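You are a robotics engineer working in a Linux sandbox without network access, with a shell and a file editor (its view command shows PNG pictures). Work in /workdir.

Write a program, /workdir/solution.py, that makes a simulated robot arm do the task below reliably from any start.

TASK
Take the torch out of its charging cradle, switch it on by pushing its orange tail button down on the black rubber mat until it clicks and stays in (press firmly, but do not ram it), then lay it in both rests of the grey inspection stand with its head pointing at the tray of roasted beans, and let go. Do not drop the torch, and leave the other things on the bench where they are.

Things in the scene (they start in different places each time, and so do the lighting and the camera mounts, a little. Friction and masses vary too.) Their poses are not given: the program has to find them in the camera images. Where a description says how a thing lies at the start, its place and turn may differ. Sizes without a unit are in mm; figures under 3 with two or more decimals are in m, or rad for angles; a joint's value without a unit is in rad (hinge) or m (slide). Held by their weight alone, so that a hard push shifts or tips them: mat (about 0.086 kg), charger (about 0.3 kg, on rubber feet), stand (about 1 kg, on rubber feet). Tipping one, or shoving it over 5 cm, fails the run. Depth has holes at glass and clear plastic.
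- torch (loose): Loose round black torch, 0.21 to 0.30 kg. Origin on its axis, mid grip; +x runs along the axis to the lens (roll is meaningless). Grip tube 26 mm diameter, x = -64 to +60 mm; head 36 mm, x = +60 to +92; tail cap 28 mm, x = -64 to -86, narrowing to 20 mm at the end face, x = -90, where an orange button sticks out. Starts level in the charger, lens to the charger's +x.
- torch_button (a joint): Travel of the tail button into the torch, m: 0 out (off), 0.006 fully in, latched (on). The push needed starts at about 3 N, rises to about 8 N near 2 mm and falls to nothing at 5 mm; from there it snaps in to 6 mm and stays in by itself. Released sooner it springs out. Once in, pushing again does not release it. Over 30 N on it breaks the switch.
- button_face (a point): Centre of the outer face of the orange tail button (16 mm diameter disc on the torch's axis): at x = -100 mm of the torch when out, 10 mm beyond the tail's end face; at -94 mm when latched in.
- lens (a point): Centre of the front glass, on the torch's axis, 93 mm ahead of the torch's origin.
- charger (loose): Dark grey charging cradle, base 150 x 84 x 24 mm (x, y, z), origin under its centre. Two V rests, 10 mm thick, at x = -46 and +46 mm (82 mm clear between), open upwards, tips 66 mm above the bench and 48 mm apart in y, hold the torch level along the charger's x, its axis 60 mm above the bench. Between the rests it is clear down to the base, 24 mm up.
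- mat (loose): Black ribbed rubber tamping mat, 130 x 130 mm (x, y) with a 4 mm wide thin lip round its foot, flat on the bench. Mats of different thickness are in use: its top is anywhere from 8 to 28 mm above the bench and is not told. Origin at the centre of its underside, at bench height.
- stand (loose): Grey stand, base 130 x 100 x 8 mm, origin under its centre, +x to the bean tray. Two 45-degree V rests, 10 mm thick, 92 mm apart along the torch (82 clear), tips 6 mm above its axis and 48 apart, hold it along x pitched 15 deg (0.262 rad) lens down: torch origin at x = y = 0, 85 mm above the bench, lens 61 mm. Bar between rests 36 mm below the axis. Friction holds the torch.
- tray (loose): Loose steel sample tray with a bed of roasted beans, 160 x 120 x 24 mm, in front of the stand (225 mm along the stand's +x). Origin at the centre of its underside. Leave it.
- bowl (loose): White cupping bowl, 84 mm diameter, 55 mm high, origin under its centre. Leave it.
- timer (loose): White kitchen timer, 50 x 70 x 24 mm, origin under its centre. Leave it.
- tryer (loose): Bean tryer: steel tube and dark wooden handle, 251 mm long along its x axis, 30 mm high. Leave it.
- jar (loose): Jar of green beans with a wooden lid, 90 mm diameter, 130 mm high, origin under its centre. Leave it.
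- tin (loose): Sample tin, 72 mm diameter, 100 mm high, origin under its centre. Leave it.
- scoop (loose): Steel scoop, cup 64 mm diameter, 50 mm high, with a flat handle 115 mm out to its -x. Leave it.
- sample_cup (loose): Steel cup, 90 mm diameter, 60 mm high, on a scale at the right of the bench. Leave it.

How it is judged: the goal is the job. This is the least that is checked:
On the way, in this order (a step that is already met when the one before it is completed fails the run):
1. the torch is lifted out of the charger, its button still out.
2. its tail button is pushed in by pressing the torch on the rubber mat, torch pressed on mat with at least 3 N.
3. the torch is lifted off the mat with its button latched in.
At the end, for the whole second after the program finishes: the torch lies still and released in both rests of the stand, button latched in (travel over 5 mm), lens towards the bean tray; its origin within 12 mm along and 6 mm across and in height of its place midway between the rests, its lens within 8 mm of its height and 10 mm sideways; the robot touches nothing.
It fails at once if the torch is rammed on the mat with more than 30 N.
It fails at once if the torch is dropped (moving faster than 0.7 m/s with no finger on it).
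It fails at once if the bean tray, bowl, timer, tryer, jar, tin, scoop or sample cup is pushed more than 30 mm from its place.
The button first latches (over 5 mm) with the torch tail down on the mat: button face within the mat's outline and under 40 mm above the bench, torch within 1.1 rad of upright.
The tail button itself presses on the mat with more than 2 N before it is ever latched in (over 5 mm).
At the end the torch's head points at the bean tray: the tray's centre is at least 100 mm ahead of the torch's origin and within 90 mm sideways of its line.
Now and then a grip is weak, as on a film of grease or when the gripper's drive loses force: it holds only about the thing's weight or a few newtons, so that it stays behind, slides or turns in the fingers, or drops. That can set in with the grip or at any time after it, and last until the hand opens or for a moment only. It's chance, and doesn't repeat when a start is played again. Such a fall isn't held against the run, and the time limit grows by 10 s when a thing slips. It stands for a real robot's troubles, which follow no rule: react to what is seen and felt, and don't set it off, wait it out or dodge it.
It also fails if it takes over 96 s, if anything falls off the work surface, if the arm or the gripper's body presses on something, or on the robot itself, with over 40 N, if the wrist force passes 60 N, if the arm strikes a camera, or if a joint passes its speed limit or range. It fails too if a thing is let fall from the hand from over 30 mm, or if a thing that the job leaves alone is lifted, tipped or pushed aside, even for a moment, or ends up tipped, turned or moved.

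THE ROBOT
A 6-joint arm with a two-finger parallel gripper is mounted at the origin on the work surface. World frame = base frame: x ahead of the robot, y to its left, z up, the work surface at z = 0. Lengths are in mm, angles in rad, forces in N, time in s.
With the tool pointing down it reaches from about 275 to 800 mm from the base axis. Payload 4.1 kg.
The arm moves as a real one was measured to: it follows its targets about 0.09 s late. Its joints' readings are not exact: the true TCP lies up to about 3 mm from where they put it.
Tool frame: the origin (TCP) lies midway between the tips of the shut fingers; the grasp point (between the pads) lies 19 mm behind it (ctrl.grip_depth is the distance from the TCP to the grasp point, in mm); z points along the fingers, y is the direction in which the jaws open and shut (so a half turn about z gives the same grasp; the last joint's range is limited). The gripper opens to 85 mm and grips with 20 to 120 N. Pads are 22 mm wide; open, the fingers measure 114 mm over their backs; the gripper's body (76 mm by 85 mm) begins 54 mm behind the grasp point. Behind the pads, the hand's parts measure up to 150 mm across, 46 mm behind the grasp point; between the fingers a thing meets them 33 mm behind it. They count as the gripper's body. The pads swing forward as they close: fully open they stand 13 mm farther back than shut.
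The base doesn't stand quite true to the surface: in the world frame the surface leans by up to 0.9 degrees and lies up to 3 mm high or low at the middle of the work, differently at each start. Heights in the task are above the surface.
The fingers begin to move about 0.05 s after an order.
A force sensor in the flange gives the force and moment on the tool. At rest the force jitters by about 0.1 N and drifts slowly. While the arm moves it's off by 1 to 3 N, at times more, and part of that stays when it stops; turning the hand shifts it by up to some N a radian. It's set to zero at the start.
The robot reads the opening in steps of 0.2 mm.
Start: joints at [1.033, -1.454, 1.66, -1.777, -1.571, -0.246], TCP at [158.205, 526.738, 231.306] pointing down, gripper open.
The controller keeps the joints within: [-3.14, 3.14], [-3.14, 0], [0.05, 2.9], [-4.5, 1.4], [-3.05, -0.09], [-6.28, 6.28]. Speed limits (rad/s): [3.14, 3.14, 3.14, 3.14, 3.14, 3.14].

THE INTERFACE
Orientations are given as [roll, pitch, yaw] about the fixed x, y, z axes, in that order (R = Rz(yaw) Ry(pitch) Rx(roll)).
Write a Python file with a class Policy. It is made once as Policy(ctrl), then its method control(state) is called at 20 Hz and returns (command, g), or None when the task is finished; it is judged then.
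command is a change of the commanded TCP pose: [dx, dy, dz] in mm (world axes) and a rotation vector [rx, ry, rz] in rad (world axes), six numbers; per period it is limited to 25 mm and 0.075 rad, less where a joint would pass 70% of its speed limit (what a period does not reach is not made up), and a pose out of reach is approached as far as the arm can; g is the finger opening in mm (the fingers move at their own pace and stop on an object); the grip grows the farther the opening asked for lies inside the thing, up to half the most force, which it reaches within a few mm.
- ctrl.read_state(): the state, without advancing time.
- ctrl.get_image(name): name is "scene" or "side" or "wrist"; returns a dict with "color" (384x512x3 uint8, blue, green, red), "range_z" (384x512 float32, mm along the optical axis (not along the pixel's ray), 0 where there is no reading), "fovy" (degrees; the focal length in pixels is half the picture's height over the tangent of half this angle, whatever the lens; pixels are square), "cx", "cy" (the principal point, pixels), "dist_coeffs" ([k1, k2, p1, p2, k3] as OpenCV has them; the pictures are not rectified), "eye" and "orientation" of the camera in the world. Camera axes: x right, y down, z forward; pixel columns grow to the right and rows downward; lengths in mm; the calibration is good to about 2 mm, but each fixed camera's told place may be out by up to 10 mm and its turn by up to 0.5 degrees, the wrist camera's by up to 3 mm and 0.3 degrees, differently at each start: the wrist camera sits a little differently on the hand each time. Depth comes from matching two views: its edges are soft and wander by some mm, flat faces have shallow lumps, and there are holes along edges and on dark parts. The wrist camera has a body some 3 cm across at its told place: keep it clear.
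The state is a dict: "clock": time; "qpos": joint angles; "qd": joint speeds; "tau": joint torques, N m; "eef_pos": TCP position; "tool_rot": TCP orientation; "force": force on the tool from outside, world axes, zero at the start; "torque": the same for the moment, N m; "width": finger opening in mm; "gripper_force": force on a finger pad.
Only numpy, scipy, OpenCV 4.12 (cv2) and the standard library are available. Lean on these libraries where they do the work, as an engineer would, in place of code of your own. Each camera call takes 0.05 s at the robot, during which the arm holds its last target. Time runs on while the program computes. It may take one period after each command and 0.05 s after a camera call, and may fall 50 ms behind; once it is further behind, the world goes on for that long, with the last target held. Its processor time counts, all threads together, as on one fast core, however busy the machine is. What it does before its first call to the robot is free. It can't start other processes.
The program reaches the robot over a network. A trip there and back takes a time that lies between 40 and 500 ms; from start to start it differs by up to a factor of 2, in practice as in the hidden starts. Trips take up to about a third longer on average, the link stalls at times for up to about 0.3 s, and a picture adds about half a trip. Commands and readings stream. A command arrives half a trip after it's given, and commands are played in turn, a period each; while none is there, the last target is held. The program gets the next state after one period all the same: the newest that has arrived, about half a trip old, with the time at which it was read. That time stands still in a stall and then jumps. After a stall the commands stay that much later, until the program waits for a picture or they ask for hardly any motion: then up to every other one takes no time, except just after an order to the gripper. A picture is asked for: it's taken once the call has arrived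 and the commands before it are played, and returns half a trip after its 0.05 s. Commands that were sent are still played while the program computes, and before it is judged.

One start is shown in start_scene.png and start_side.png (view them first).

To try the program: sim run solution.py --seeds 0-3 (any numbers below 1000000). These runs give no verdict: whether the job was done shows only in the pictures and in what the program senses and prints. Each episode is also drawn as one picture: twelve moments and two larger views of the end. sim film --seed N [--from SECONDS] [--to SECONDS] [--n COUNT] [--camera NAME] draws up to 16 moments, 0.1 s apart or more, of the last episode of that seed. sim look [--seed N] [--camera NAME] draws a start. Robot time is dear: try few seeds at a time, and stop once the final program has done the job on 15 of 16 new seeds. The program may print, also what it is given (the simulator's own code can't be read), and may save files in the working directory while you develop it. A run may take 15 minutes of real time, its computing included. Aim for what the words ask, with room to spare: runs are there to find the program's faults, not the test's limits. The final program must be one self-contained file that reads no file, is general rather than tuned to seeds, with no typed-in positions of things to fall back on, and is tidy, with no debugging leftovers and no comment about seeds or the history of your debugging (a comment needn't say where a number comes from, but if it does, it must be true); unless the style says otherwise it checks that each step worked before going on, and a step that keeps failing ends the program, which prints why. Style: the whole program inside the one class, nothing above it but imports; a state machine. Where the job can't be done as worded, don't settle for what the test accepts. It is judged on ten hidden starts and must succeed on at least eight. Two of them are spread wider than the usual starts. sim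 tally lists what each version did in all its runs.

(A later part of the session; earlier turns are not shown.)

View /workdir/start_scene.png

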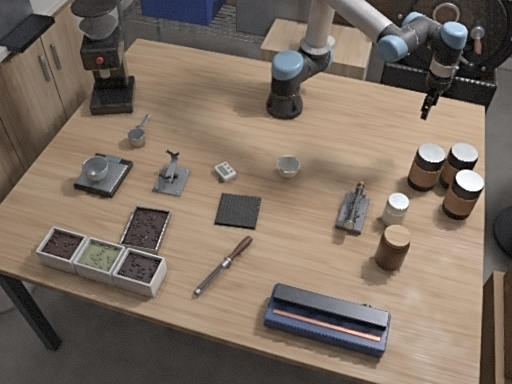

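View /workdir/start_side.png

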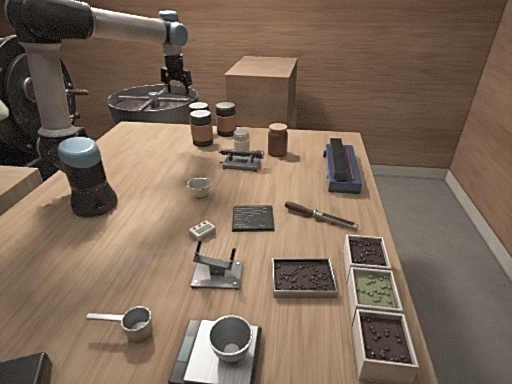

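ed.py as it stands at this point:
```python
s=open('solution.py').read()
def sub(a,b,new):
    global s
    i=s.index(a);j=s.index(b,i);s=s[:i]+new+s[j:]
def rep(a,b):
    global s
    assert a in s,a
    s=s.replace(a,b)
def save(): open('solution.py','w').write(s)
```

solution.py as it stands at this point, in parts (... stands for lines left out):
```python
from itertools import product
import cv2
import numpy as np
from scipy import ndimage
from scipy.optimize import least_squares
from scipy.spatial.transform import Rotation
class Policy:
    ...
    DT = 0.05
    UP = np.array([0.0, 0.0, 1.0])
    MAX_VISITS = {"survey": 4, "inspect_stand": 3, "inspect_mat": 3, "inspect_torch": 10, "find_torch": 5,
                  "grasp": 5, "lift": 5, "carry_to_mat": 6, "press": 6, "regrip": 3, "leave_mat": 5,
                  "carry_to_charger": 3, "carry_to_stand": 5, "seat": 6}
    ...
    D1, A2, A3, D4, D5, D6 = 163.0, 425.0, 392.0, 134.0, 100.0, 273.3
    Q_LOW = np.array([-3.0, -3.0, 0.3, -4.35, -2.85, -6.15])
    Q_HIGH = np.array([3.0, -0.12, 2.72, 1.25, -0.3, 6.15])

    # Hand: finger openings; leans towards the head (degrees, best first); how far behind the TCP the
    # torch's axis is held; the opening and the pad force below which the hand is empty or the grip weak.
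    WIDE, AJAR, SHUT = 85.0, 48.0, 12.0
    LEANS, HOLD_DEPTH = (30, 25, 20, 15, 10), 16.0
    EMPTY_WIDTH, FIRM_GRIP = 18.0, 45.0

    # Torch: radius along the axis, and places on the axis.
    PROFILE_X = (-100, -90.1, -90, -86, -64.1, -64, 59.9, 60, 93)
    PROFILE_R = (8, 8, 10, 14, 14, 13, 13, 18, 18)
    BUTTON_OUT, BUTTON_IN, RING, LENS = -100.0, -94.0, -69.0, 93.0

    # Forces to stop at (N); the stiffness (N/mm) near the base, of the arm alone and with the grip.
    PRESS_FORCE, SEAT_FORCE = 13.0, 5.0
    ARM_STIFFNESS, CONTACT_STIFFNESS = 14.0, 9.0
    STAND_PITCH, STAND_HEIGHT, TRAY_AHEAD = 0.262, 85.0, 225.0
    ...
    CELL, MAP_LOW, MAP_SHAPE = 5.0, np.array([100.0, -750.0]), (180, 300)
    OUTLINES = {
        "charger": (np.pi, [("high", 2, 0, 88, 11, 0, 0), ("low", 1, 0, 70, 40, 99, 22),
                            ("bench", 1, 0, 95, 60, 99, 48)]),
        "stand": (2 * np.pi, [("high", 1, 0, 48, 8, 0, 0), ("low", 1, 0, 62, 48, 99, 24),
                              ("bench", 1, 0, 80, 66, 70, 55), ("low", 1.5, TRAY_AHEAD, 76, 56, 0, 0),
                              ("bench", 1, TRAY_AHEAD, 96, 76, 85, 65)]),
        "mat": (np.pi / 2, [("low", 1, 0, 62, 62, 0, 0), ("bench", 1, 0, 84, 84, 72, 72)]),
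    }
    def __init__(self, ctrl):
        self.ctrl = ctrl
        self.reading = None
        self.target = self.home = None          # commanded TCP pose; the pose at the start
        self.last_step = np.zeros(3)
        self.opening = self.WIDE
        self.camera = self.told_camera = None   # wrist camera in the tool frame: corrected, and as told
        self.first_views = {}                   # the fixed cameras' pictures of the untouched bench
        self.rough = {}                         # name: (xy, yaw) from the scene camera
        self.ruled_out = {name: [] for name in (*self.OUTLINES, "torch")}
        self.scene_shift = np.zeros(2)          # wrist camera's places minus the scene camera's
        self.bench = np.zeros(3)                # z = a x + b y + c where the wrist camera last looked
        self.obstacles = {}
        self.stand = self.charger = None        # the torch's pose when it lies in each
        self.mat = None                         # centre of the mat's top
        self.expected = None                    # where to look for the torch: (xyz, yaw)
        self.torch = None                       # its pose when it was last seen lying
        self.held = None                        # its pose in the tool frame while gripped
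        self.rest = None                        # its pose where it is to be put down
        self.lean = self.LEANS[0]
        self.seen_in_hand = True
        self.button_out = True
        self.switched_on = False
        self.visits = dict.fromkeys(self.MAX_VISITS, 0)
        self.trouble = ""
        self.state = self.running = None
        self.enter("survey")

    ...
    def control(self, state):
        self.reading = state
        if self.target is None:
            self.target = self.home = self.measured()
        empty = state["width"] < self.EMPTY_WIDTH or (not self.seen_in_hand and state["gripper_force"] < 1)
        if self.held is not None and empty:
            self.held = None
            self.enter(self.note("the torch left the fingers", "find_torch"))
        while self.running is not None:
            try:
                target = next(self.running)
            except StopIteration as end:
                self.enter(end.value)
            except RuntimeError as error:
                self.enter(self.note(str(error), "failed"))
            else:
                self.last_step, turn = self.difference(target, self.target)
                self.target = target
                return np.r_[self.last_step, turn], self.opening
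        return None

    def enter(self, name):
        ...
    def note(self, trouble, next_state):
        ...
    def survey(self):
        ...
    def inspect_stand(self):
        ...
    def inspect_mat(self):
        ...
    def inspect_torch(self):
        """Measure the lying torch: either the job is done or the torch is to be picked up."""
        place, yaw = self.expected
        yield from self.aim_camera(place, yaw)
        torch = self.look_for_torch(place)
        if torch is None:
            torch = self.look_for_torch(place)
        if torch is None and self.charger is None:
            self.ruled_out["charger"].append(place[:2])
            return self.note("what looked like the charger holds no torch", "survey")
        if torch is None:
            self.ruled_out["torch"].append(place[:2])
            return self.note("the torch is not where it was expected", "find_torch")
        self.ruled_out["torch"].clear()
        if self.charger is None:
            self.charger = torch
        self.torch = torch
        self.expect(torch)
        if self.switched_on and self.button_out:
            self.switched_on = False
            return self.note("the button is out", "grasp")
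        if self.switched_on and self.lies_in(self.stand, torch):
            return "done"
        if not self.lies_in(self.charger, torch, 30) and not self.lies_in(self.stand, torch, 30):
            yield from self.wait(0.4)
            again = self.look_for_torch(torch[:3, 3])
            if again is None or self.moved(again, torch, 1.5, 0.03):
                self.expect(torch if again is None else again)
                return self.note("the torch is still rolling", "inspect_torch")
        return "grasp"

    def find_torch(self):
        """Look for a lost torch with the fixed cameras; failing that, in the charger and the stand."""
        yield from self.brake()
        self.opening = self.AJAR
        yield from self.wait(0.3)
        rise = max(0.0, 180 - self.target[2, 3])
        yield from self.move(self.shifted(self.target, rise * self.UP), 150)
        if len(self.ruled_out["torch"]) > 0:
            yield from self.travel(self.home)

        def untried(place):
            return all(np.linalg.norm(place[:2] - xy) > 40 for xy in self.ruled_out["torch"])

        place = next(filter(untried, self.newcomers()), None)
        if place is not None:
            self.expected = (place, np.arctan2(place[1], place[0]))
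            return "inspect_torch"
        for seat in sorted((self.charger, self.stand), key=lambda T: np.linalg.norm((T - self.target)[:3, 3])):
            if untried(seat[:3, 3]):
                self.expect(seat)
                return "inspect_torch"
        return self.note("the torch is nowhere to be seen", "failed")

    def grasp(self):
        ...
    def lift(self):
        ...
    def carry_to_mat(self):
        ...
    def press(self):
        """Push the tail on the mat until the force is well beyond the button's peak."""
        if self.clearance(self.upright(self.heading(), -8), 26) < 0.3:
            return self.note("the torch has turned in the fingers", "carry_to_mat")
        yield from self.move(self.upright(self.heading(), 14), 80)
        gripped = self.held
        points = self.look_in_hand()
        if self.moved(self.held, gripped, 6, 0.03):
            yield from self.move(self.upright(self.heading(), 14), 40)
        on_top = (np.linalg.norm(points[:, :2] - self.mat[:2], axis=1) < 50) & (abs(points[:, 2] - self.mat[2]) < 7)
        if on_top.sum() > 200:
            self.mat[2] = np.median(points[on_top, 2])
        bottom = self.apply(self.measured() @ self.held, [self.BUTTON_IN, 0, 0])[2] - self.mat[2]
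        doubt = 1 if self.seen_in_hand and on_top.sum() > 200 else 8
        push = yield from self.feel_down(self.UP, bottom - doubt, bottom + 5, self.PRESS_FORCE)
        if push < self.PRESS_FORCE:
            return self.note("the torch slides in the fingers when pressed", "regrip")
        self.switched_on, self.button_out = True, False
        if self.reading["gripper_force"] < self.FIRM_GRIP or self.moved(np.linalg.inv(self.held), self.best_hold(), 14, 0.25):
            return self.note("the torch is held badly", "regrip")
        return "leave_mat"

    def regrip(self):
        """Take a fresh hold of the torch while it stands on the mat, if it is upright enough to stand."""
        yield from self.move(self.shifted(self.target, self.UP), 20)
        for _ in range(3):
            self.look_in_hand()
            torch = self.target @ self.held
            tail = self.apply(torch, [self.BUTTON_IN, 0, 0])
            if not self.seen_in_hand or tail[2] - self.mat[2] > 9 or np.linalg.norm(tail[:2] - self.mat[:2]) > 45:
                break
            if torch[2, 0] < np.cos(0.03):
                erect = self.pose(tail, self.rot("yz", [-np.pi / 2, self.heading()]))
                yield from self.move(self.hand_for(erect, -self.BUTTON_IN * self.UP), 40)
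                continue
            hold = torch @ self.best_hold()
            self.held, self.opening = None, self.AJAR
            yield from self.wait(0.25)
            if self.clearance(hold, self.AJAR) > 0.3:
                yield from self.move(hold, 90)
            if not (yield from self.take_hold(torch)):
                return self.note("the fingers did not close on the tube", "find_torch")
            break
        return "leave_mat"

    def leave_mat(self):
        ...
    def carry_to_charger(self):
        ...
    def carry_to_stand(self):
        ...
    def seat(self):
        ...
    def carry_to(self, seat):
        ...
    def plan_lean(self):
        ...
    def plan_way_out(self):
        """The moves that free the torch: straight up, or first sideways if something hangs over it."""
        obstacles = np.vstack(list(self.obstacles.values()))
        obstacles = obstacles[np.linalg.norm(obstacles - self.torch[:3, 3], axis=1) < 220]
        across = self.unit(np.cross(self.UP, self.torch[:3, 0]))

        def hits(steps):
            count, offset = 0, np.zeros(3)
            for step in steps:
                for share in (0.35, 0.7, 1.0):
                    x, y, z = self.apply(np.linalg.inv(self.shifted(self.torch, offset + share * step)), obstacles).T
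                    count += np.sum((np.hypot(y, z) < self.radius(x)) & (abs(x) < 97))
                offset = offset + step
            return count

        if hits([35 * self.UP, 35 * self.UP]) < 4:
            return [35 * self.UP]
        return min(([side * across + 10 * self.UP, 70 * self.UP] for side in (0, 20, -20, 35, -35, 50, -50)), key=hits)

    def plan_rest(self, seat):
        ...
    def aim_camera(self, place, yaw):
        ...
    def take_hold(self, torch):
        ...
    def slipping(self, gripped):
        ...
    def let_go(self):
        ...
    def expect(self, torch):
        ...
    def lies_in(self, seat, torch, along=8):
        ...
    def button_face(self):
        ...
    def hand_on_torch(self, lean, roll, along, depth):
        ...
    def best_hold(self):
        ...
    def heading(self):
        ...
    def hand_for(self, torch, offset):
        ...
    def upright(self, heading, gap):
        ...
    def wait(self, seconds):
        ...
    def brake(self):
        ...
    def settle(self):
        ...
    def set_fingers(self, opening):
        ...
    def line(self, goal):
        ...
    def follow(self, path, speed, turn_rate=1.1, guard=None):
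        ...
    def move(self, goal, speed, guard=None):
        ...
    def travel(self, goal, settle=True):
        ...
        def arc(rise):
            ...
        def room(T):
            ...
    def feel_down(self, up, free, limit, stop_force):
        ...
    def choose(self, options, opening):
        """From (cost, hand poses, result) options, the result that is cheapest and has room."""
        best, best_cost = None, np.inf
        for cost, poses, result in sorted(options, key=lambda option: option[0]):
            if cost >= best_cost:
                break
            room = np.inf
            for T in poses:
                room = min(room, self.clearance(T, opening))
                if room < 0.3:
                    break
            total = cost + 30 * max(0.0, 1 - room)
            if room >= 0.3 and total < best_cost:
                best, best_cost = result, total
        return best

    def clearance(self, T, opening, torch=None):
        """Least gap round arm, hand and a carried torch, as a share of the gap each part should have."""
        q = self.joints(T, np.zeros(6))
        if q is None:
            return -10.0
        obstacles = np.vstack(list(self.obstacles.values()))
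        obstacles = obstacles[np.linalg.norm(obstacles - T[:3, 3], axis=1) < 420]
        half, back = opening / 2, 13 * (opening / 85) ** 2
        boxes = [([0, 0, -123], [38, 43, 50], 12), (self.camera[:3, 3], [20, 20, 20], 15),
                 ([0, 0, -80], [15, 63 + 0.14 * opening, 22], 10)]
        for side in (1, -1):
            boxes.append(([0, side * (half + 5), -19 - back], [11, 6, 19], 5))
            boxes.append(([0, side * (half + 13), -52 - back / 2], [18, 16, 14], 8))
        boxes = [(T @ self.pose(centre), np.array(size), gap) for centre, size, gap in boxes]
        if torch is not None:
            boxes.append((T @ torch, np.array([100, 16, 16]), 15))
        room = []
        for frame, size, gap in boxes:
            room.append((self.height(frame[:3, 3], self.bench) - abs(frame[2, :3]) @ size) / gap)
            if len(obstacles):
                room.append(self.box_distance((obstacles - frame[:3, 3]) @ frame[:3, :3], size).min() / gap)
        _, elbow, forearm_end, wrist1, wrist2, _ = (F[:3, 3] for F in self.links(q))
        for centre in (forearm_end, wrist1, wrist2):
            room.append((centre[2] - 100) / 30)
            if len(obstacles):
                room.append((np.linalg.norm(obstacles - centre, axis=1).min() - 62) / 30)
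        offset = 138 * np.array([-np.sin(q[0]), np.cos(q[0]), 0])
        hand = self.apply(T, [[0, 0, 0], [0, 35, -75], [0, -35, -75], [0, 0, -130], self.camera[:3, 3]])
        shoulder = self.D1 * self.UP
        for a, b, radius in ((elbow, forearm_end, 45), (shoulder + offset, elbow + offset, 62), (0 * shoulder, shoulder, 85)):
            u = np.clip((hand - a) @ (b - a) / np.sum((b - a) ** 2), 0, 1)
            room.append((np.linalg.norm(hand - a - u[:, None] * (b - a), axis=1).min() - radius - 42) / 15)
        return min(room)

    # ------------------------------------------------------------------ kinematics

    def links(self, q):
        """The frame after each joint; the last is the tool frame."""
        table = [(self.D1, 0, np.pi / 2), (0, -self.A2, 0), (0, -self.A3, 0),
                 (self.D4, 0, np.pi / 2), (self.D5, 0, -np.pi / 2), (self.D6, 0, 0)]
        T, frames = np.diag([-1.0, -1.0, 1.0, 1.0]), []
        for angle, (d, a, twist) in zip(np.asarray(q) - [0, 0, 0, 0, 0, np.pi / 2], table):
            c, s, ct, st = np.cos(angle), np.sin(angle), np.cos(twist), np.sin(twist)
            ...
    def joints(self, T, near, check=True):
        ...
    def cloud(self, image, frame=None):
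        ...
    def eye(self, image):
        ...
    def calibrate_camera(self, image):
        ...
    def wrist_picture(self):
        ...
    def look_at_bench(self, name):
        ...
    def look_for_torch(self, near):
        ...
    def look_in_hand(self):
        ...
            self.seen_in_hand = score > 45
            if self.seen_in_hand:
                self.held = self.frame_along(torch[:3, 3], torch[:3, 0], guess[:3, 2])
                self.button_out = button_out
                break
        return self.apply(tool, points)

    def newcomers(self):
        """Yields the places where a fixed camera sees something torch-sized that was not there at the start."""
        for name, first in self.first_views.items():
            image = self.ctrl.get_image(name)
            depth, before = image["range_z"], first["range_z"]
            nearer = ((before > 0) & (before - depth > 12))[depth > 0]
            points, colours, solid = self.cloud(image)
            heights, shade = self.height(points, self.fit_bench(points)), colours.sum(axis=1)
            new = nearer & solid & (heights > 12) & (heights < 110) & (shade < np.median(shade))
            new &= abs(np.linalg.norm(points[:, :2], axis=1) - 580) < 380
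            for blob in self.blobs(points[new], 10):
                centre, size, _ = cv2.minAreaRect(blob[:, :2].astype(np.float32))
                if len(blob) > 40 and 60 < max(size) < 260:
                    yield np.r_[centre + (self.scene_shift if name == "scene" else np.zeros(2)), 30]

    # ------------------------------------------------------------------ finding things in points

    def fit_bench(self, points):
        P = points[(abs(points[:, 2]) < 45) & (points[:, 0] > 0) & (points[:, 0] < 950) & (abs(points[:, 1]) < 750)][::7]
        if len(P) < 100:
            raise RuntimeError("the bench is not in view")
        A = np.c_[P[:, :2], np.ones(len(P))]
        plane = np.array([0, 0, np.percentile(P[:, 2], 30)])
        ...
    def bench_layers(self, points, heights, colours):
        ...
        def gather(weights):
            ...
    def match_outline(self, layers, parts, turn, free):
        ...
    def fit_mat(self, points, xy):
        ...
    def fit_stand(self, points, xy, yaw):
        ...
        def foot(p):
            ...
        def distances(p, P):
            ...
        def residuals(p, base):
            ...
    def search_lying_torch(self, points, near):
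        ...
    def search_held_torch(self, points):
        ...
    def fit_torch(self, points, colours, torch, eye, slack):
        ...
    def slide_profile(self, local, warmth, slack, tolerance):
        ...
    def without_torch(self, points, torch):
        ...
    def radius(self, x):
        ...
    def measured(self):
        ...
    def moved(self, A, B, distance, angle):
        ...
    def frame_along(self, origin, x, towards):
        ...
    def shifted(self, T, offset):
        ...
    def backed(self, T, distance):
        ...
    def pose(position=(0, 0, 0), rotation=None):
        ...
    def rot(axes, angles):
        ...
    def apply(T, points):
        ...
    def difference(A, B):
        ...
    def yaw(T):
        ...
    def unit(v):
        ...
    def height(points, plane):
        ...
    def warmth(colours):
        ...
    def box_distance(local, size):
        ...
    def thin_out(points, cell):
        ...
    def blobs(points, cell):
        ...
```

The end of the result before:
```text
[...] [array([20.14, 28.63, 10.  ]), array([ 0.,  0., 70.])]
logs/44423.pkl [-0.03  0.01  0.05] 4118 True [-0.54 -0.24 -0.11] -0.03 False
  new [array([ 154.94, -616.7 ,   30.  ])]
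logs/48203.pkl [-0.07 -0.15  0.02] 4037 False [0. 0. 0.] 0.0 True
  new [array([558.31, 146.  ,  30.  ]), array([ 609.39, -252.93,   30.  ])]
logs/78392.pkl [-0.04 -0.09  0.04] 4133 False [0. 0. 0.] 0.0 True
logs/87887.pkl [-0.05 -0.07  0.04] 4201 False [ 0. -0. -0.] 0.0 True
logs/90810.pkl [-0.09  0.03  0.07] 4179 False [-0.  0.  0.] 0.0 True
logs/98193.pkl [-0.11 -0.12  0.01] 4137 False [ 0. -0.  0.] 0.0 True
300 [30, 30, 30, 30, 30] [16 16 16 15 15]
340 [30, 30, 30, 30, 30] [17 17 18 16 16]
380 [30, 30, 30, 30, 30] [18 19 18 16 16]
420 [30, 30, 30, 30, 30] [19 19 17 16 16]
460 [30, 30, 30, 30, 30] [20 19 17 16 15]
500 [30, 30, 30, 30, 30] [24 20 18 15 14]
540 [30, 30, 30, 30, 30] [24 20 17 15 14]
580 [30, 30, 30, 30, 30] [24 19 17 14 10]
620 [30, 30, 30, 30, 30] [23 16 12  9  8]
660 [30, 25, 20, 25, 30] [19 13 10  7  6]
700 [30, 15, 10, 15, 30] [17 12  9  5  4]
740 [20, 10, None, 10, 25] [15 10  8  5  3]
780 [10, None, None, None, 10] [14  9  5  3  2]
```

```bash
cd /workdir; python3 - <<'E'
from ed import *
sub("    def newcomers","    # ------------------------------------------------------------------ finding",'''    def newcomers(self):
        """The places where a fixed camera sees something torch-sized that was not there at the start."""
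        places = []
        for name, first in self.first_views.items():
            image = self.ctrl.get_image(name)
            depth, before = image["range_z"], cv2.erode(first["range_z"], np.ones((3, 3), np.uint8))
            nearer = (before - depth > 12)[depth > 0]
            points, colours, solid = self.cloud(image)
            heights, shade = self.height(points, self.fit_bench(points)), colours.sum(axis=1)
            new = nearer & solid & (heights > 12) & (heights < 110) & (shade < np.median(shade))
            new &= abs(np.linalg.norm(points[:, :2], axis=1) - 580) < 380
            for blob in self.blobs(points[new], 10):
                centre, size, _ = cv2.minAreaRect(blob[:, :2].astype(np.float32))
                if len(blob) > 35 and 50 < max(size) < 260:
                    places.append(np.r_[centre + (self.scene_shift if name == "scene" else np.zeros(2)), 30])
        return sorted(places, key=lambda place: np.linalg.norm(place - self.lost_at))

''')
rep("key=lambda T: np.linalg.norm((T - self.target)[:3, 3])","key=lambda T: np.linalg.norm(T[:3, 3] - self.lost_at)")
rep("            self.held = None\n            self.enter(","            self.held, self.lost_at = None, state[\"eef_pos\"]\n            self.enter(")
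rep("        self.ruled_out[\"torch\"].clear()\n","        self.ruled_out[\"torch\"].clear()\n        self.lost_at = torch[:3, 3]\n")
rep("        self.rest = None  ","        self.lost_at = None                     # where it was last seen lying or felt to slip out\n        self.rest = None  ")
s2=None
import ed
ed.s=ed.s.replace("lost_at","last_known")
rep("self.last_known = None                     #","self.last_known = None                  #")
sub("            room = np.inf\n            for T in poses","    def clearance",'''            room = np.inf
            for gap in (gap for T in poses for gap in self.gaps(T, opening)):
                room = min(room, gap)
                if room < self.LEAST_ROOM:
                    break
            total = cost + 30 * max(0.0, 1 - room)
            if room >= self.LEAST_ROOM and total < best_cost:
                best, best_cost = result, total
        return best

''')
sub("    def clearance","    # ------------------------------------------------------------------ kinematics",'''    def clearance(self, T, opening, torch=None):
        return min(self.gaps(T, opening, torch))

    def gaps(self, T, opening, torch=None):
        """Yields the gap round each part of hand, carried torch and arm, as a share of the gap it should have."""
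        obstacles = self.obstacles_near(T[:3, 3], 420)
        half, back = opening / 2, 13 * (opening / 85) ** 2
        parts = [([0, side * (half + 5), -19 - back], [11, 6, 19], 5) for side in (1, -1)]
        parts += [([0, side * (half + 13), -52 - back / 2], [18, 16, 14], 8) for side in (1, -1)]
        parts += [([0, 0, -80], [15, 63 + 0.14 * opening, 22], 10), ([0, 0, -123], [38, 43, 50], 12),
                  (self.camera[:3, 3], [20, 20, 20], 15)]
        boxes = [(T @ self.pose(centre), size, gap) for centre, size, gap in parts]
        if torch is not None:
            boxes.append((T @ torch, [100, 16, 16], 15))
        for frame, size, gap in boxes:
            yield (self.height(frame[:3, 3], self.bench) - abs(frame[2, :3]) @ size) / gap
            yield self.box_distance((obstacles - frame[:3, 3]) @ frame[:3, :3], size).min(initial=np.inf) / gap
        q = self.joints(T, np.zeros(6))
        if q is None:
            yield -10.0
            return
        _, elbow, forearm_end, wrist1, wrist2, _ = (frame[:3, 3] for frame in self.links(q))
        for centre in (forearm_end, wrist1, wrist2):
            yield (centre[2] - 100) / 30
            yield (np.linalg.norm(obstacles - centre, axis=1).min(initial=np.inf) - 62) / 30
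        shoulder, offset = self.D1 * self.UP, 138 * np.array([-np.sin(q[0]), np.cos(q[0]), 0])
        hand = self.apply(T, [[0, 0, 0], [0, 35, -75], [0, -35, -75], [0, 0, -130], self.camera[:3, 3]])
        limbs = ((elbow, forearm_end, 45), (shoulder + offset, elbow + offset, 62), (np.zeros(3), shoulder, 85))
        for a, b, radius in limbs:
            u = np.clip((hand - a) @ (b - a) / np.sum((b - a) ** 2), 0, 1)
            yield (np.linalg.norm(hand - a - u[:, None] * (b - a), axis=1).min() - radius - 42) / 15

    def obstacles_near(self, place, distance):
        points = np.vstack(list(self.obstacles.values()))
        offsets = points - place
        return points[np.einsum("ij,ij->i", offsets, offsets) < distance ** 2]

''')
rep('''        obstacles = np.vstack(list(self.obstacles.values()))
        obstacles = obstacles[np.linalg.norm(obstacles - self.torch[:3, 3], axis=1) < 220]
''','''        obstacles = self.obstacles_near(self.torch[:3, 3], 220)
''')
rep("26) < 0.3:","26) < self.LEAST_ROOM:")
rep("self.AJAR) > 0.3:","self.AJAR) > self.LEAST_ROOM:")
rep("    EMPTY_WIDTH, FIRM_GRIP = 18.0, 45.0\n","    EMPTY_WIDTH, FIRM_GRIP = 18.0, 45.0\n    LEAST_ROOM = 0.3                            # share of the wanted clearance that a pose must have\n")
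save()
E
cat > t5.py <<'E'
exec(open('t4.py').read().split("for f in")[0])
d=pickle.load(open('logs/16446.pkl','rb'));c=C();p=Policy(c);P=d['pics'];p.reading=P[2][2];p.calibrate_camera(P[2][3]);p.stand=d['stand']
c.im=P[-1][3];p.reading=P[-1][2];T=p.look_for_torch(p.stand[:3,3]);pts=p.without_torch(p.look_at_bench('x')[0],T);h=p.height(pts,p.bench)
near=np.linalg.norm(pts[:,:2]-p.stand[:2,3],axis=1)<120
for b in p.blobs(pts[near&(h>34)&(h<108)],3):
    L=p.apply(np.linalg.inv(p.stand),b);print(len(b),L.mean(0),L.min(0),L.max(0))
E
python3 t5.py
```

```text
216 [-38.34 -19.78 -16.  ] [-66.08 -33.28 -65.5 ] [ 16.87 -12.92   6.2 ]
191 [-51.2   20.7  -10.57] [-83.97  12.86 -58.15] [-34.21  31.07   5.85]
149 [45.48 21.88 -5.09] [ 40.29  12.9  -40.48] [55.66 29.65  6.12]
139 [ 12.69  18.34 -42.51] [ -5.89  13.66 -51.1 ] [ 23.94  23.54 -11.91]
137 [ 45.25 -21.75  -4.27] [ 39.53 -30.89 -37.47] [ 57.95 -13.26   6.2 ]
25 [-77.12 -15.94 -46.5 ] [-93.75 -20.89 -74.09] [-63.95 -11.15  -9.9 ]
22 [ 79.82  18.51 -23.58] [ 63.07  15.81 -32.42] [ 91.96  19.88 -14.5 ]
21 [-91.98  13.92 -46.35] [-103.16    4.96  -75.69] [-78.48  17.54 -13.89]
```

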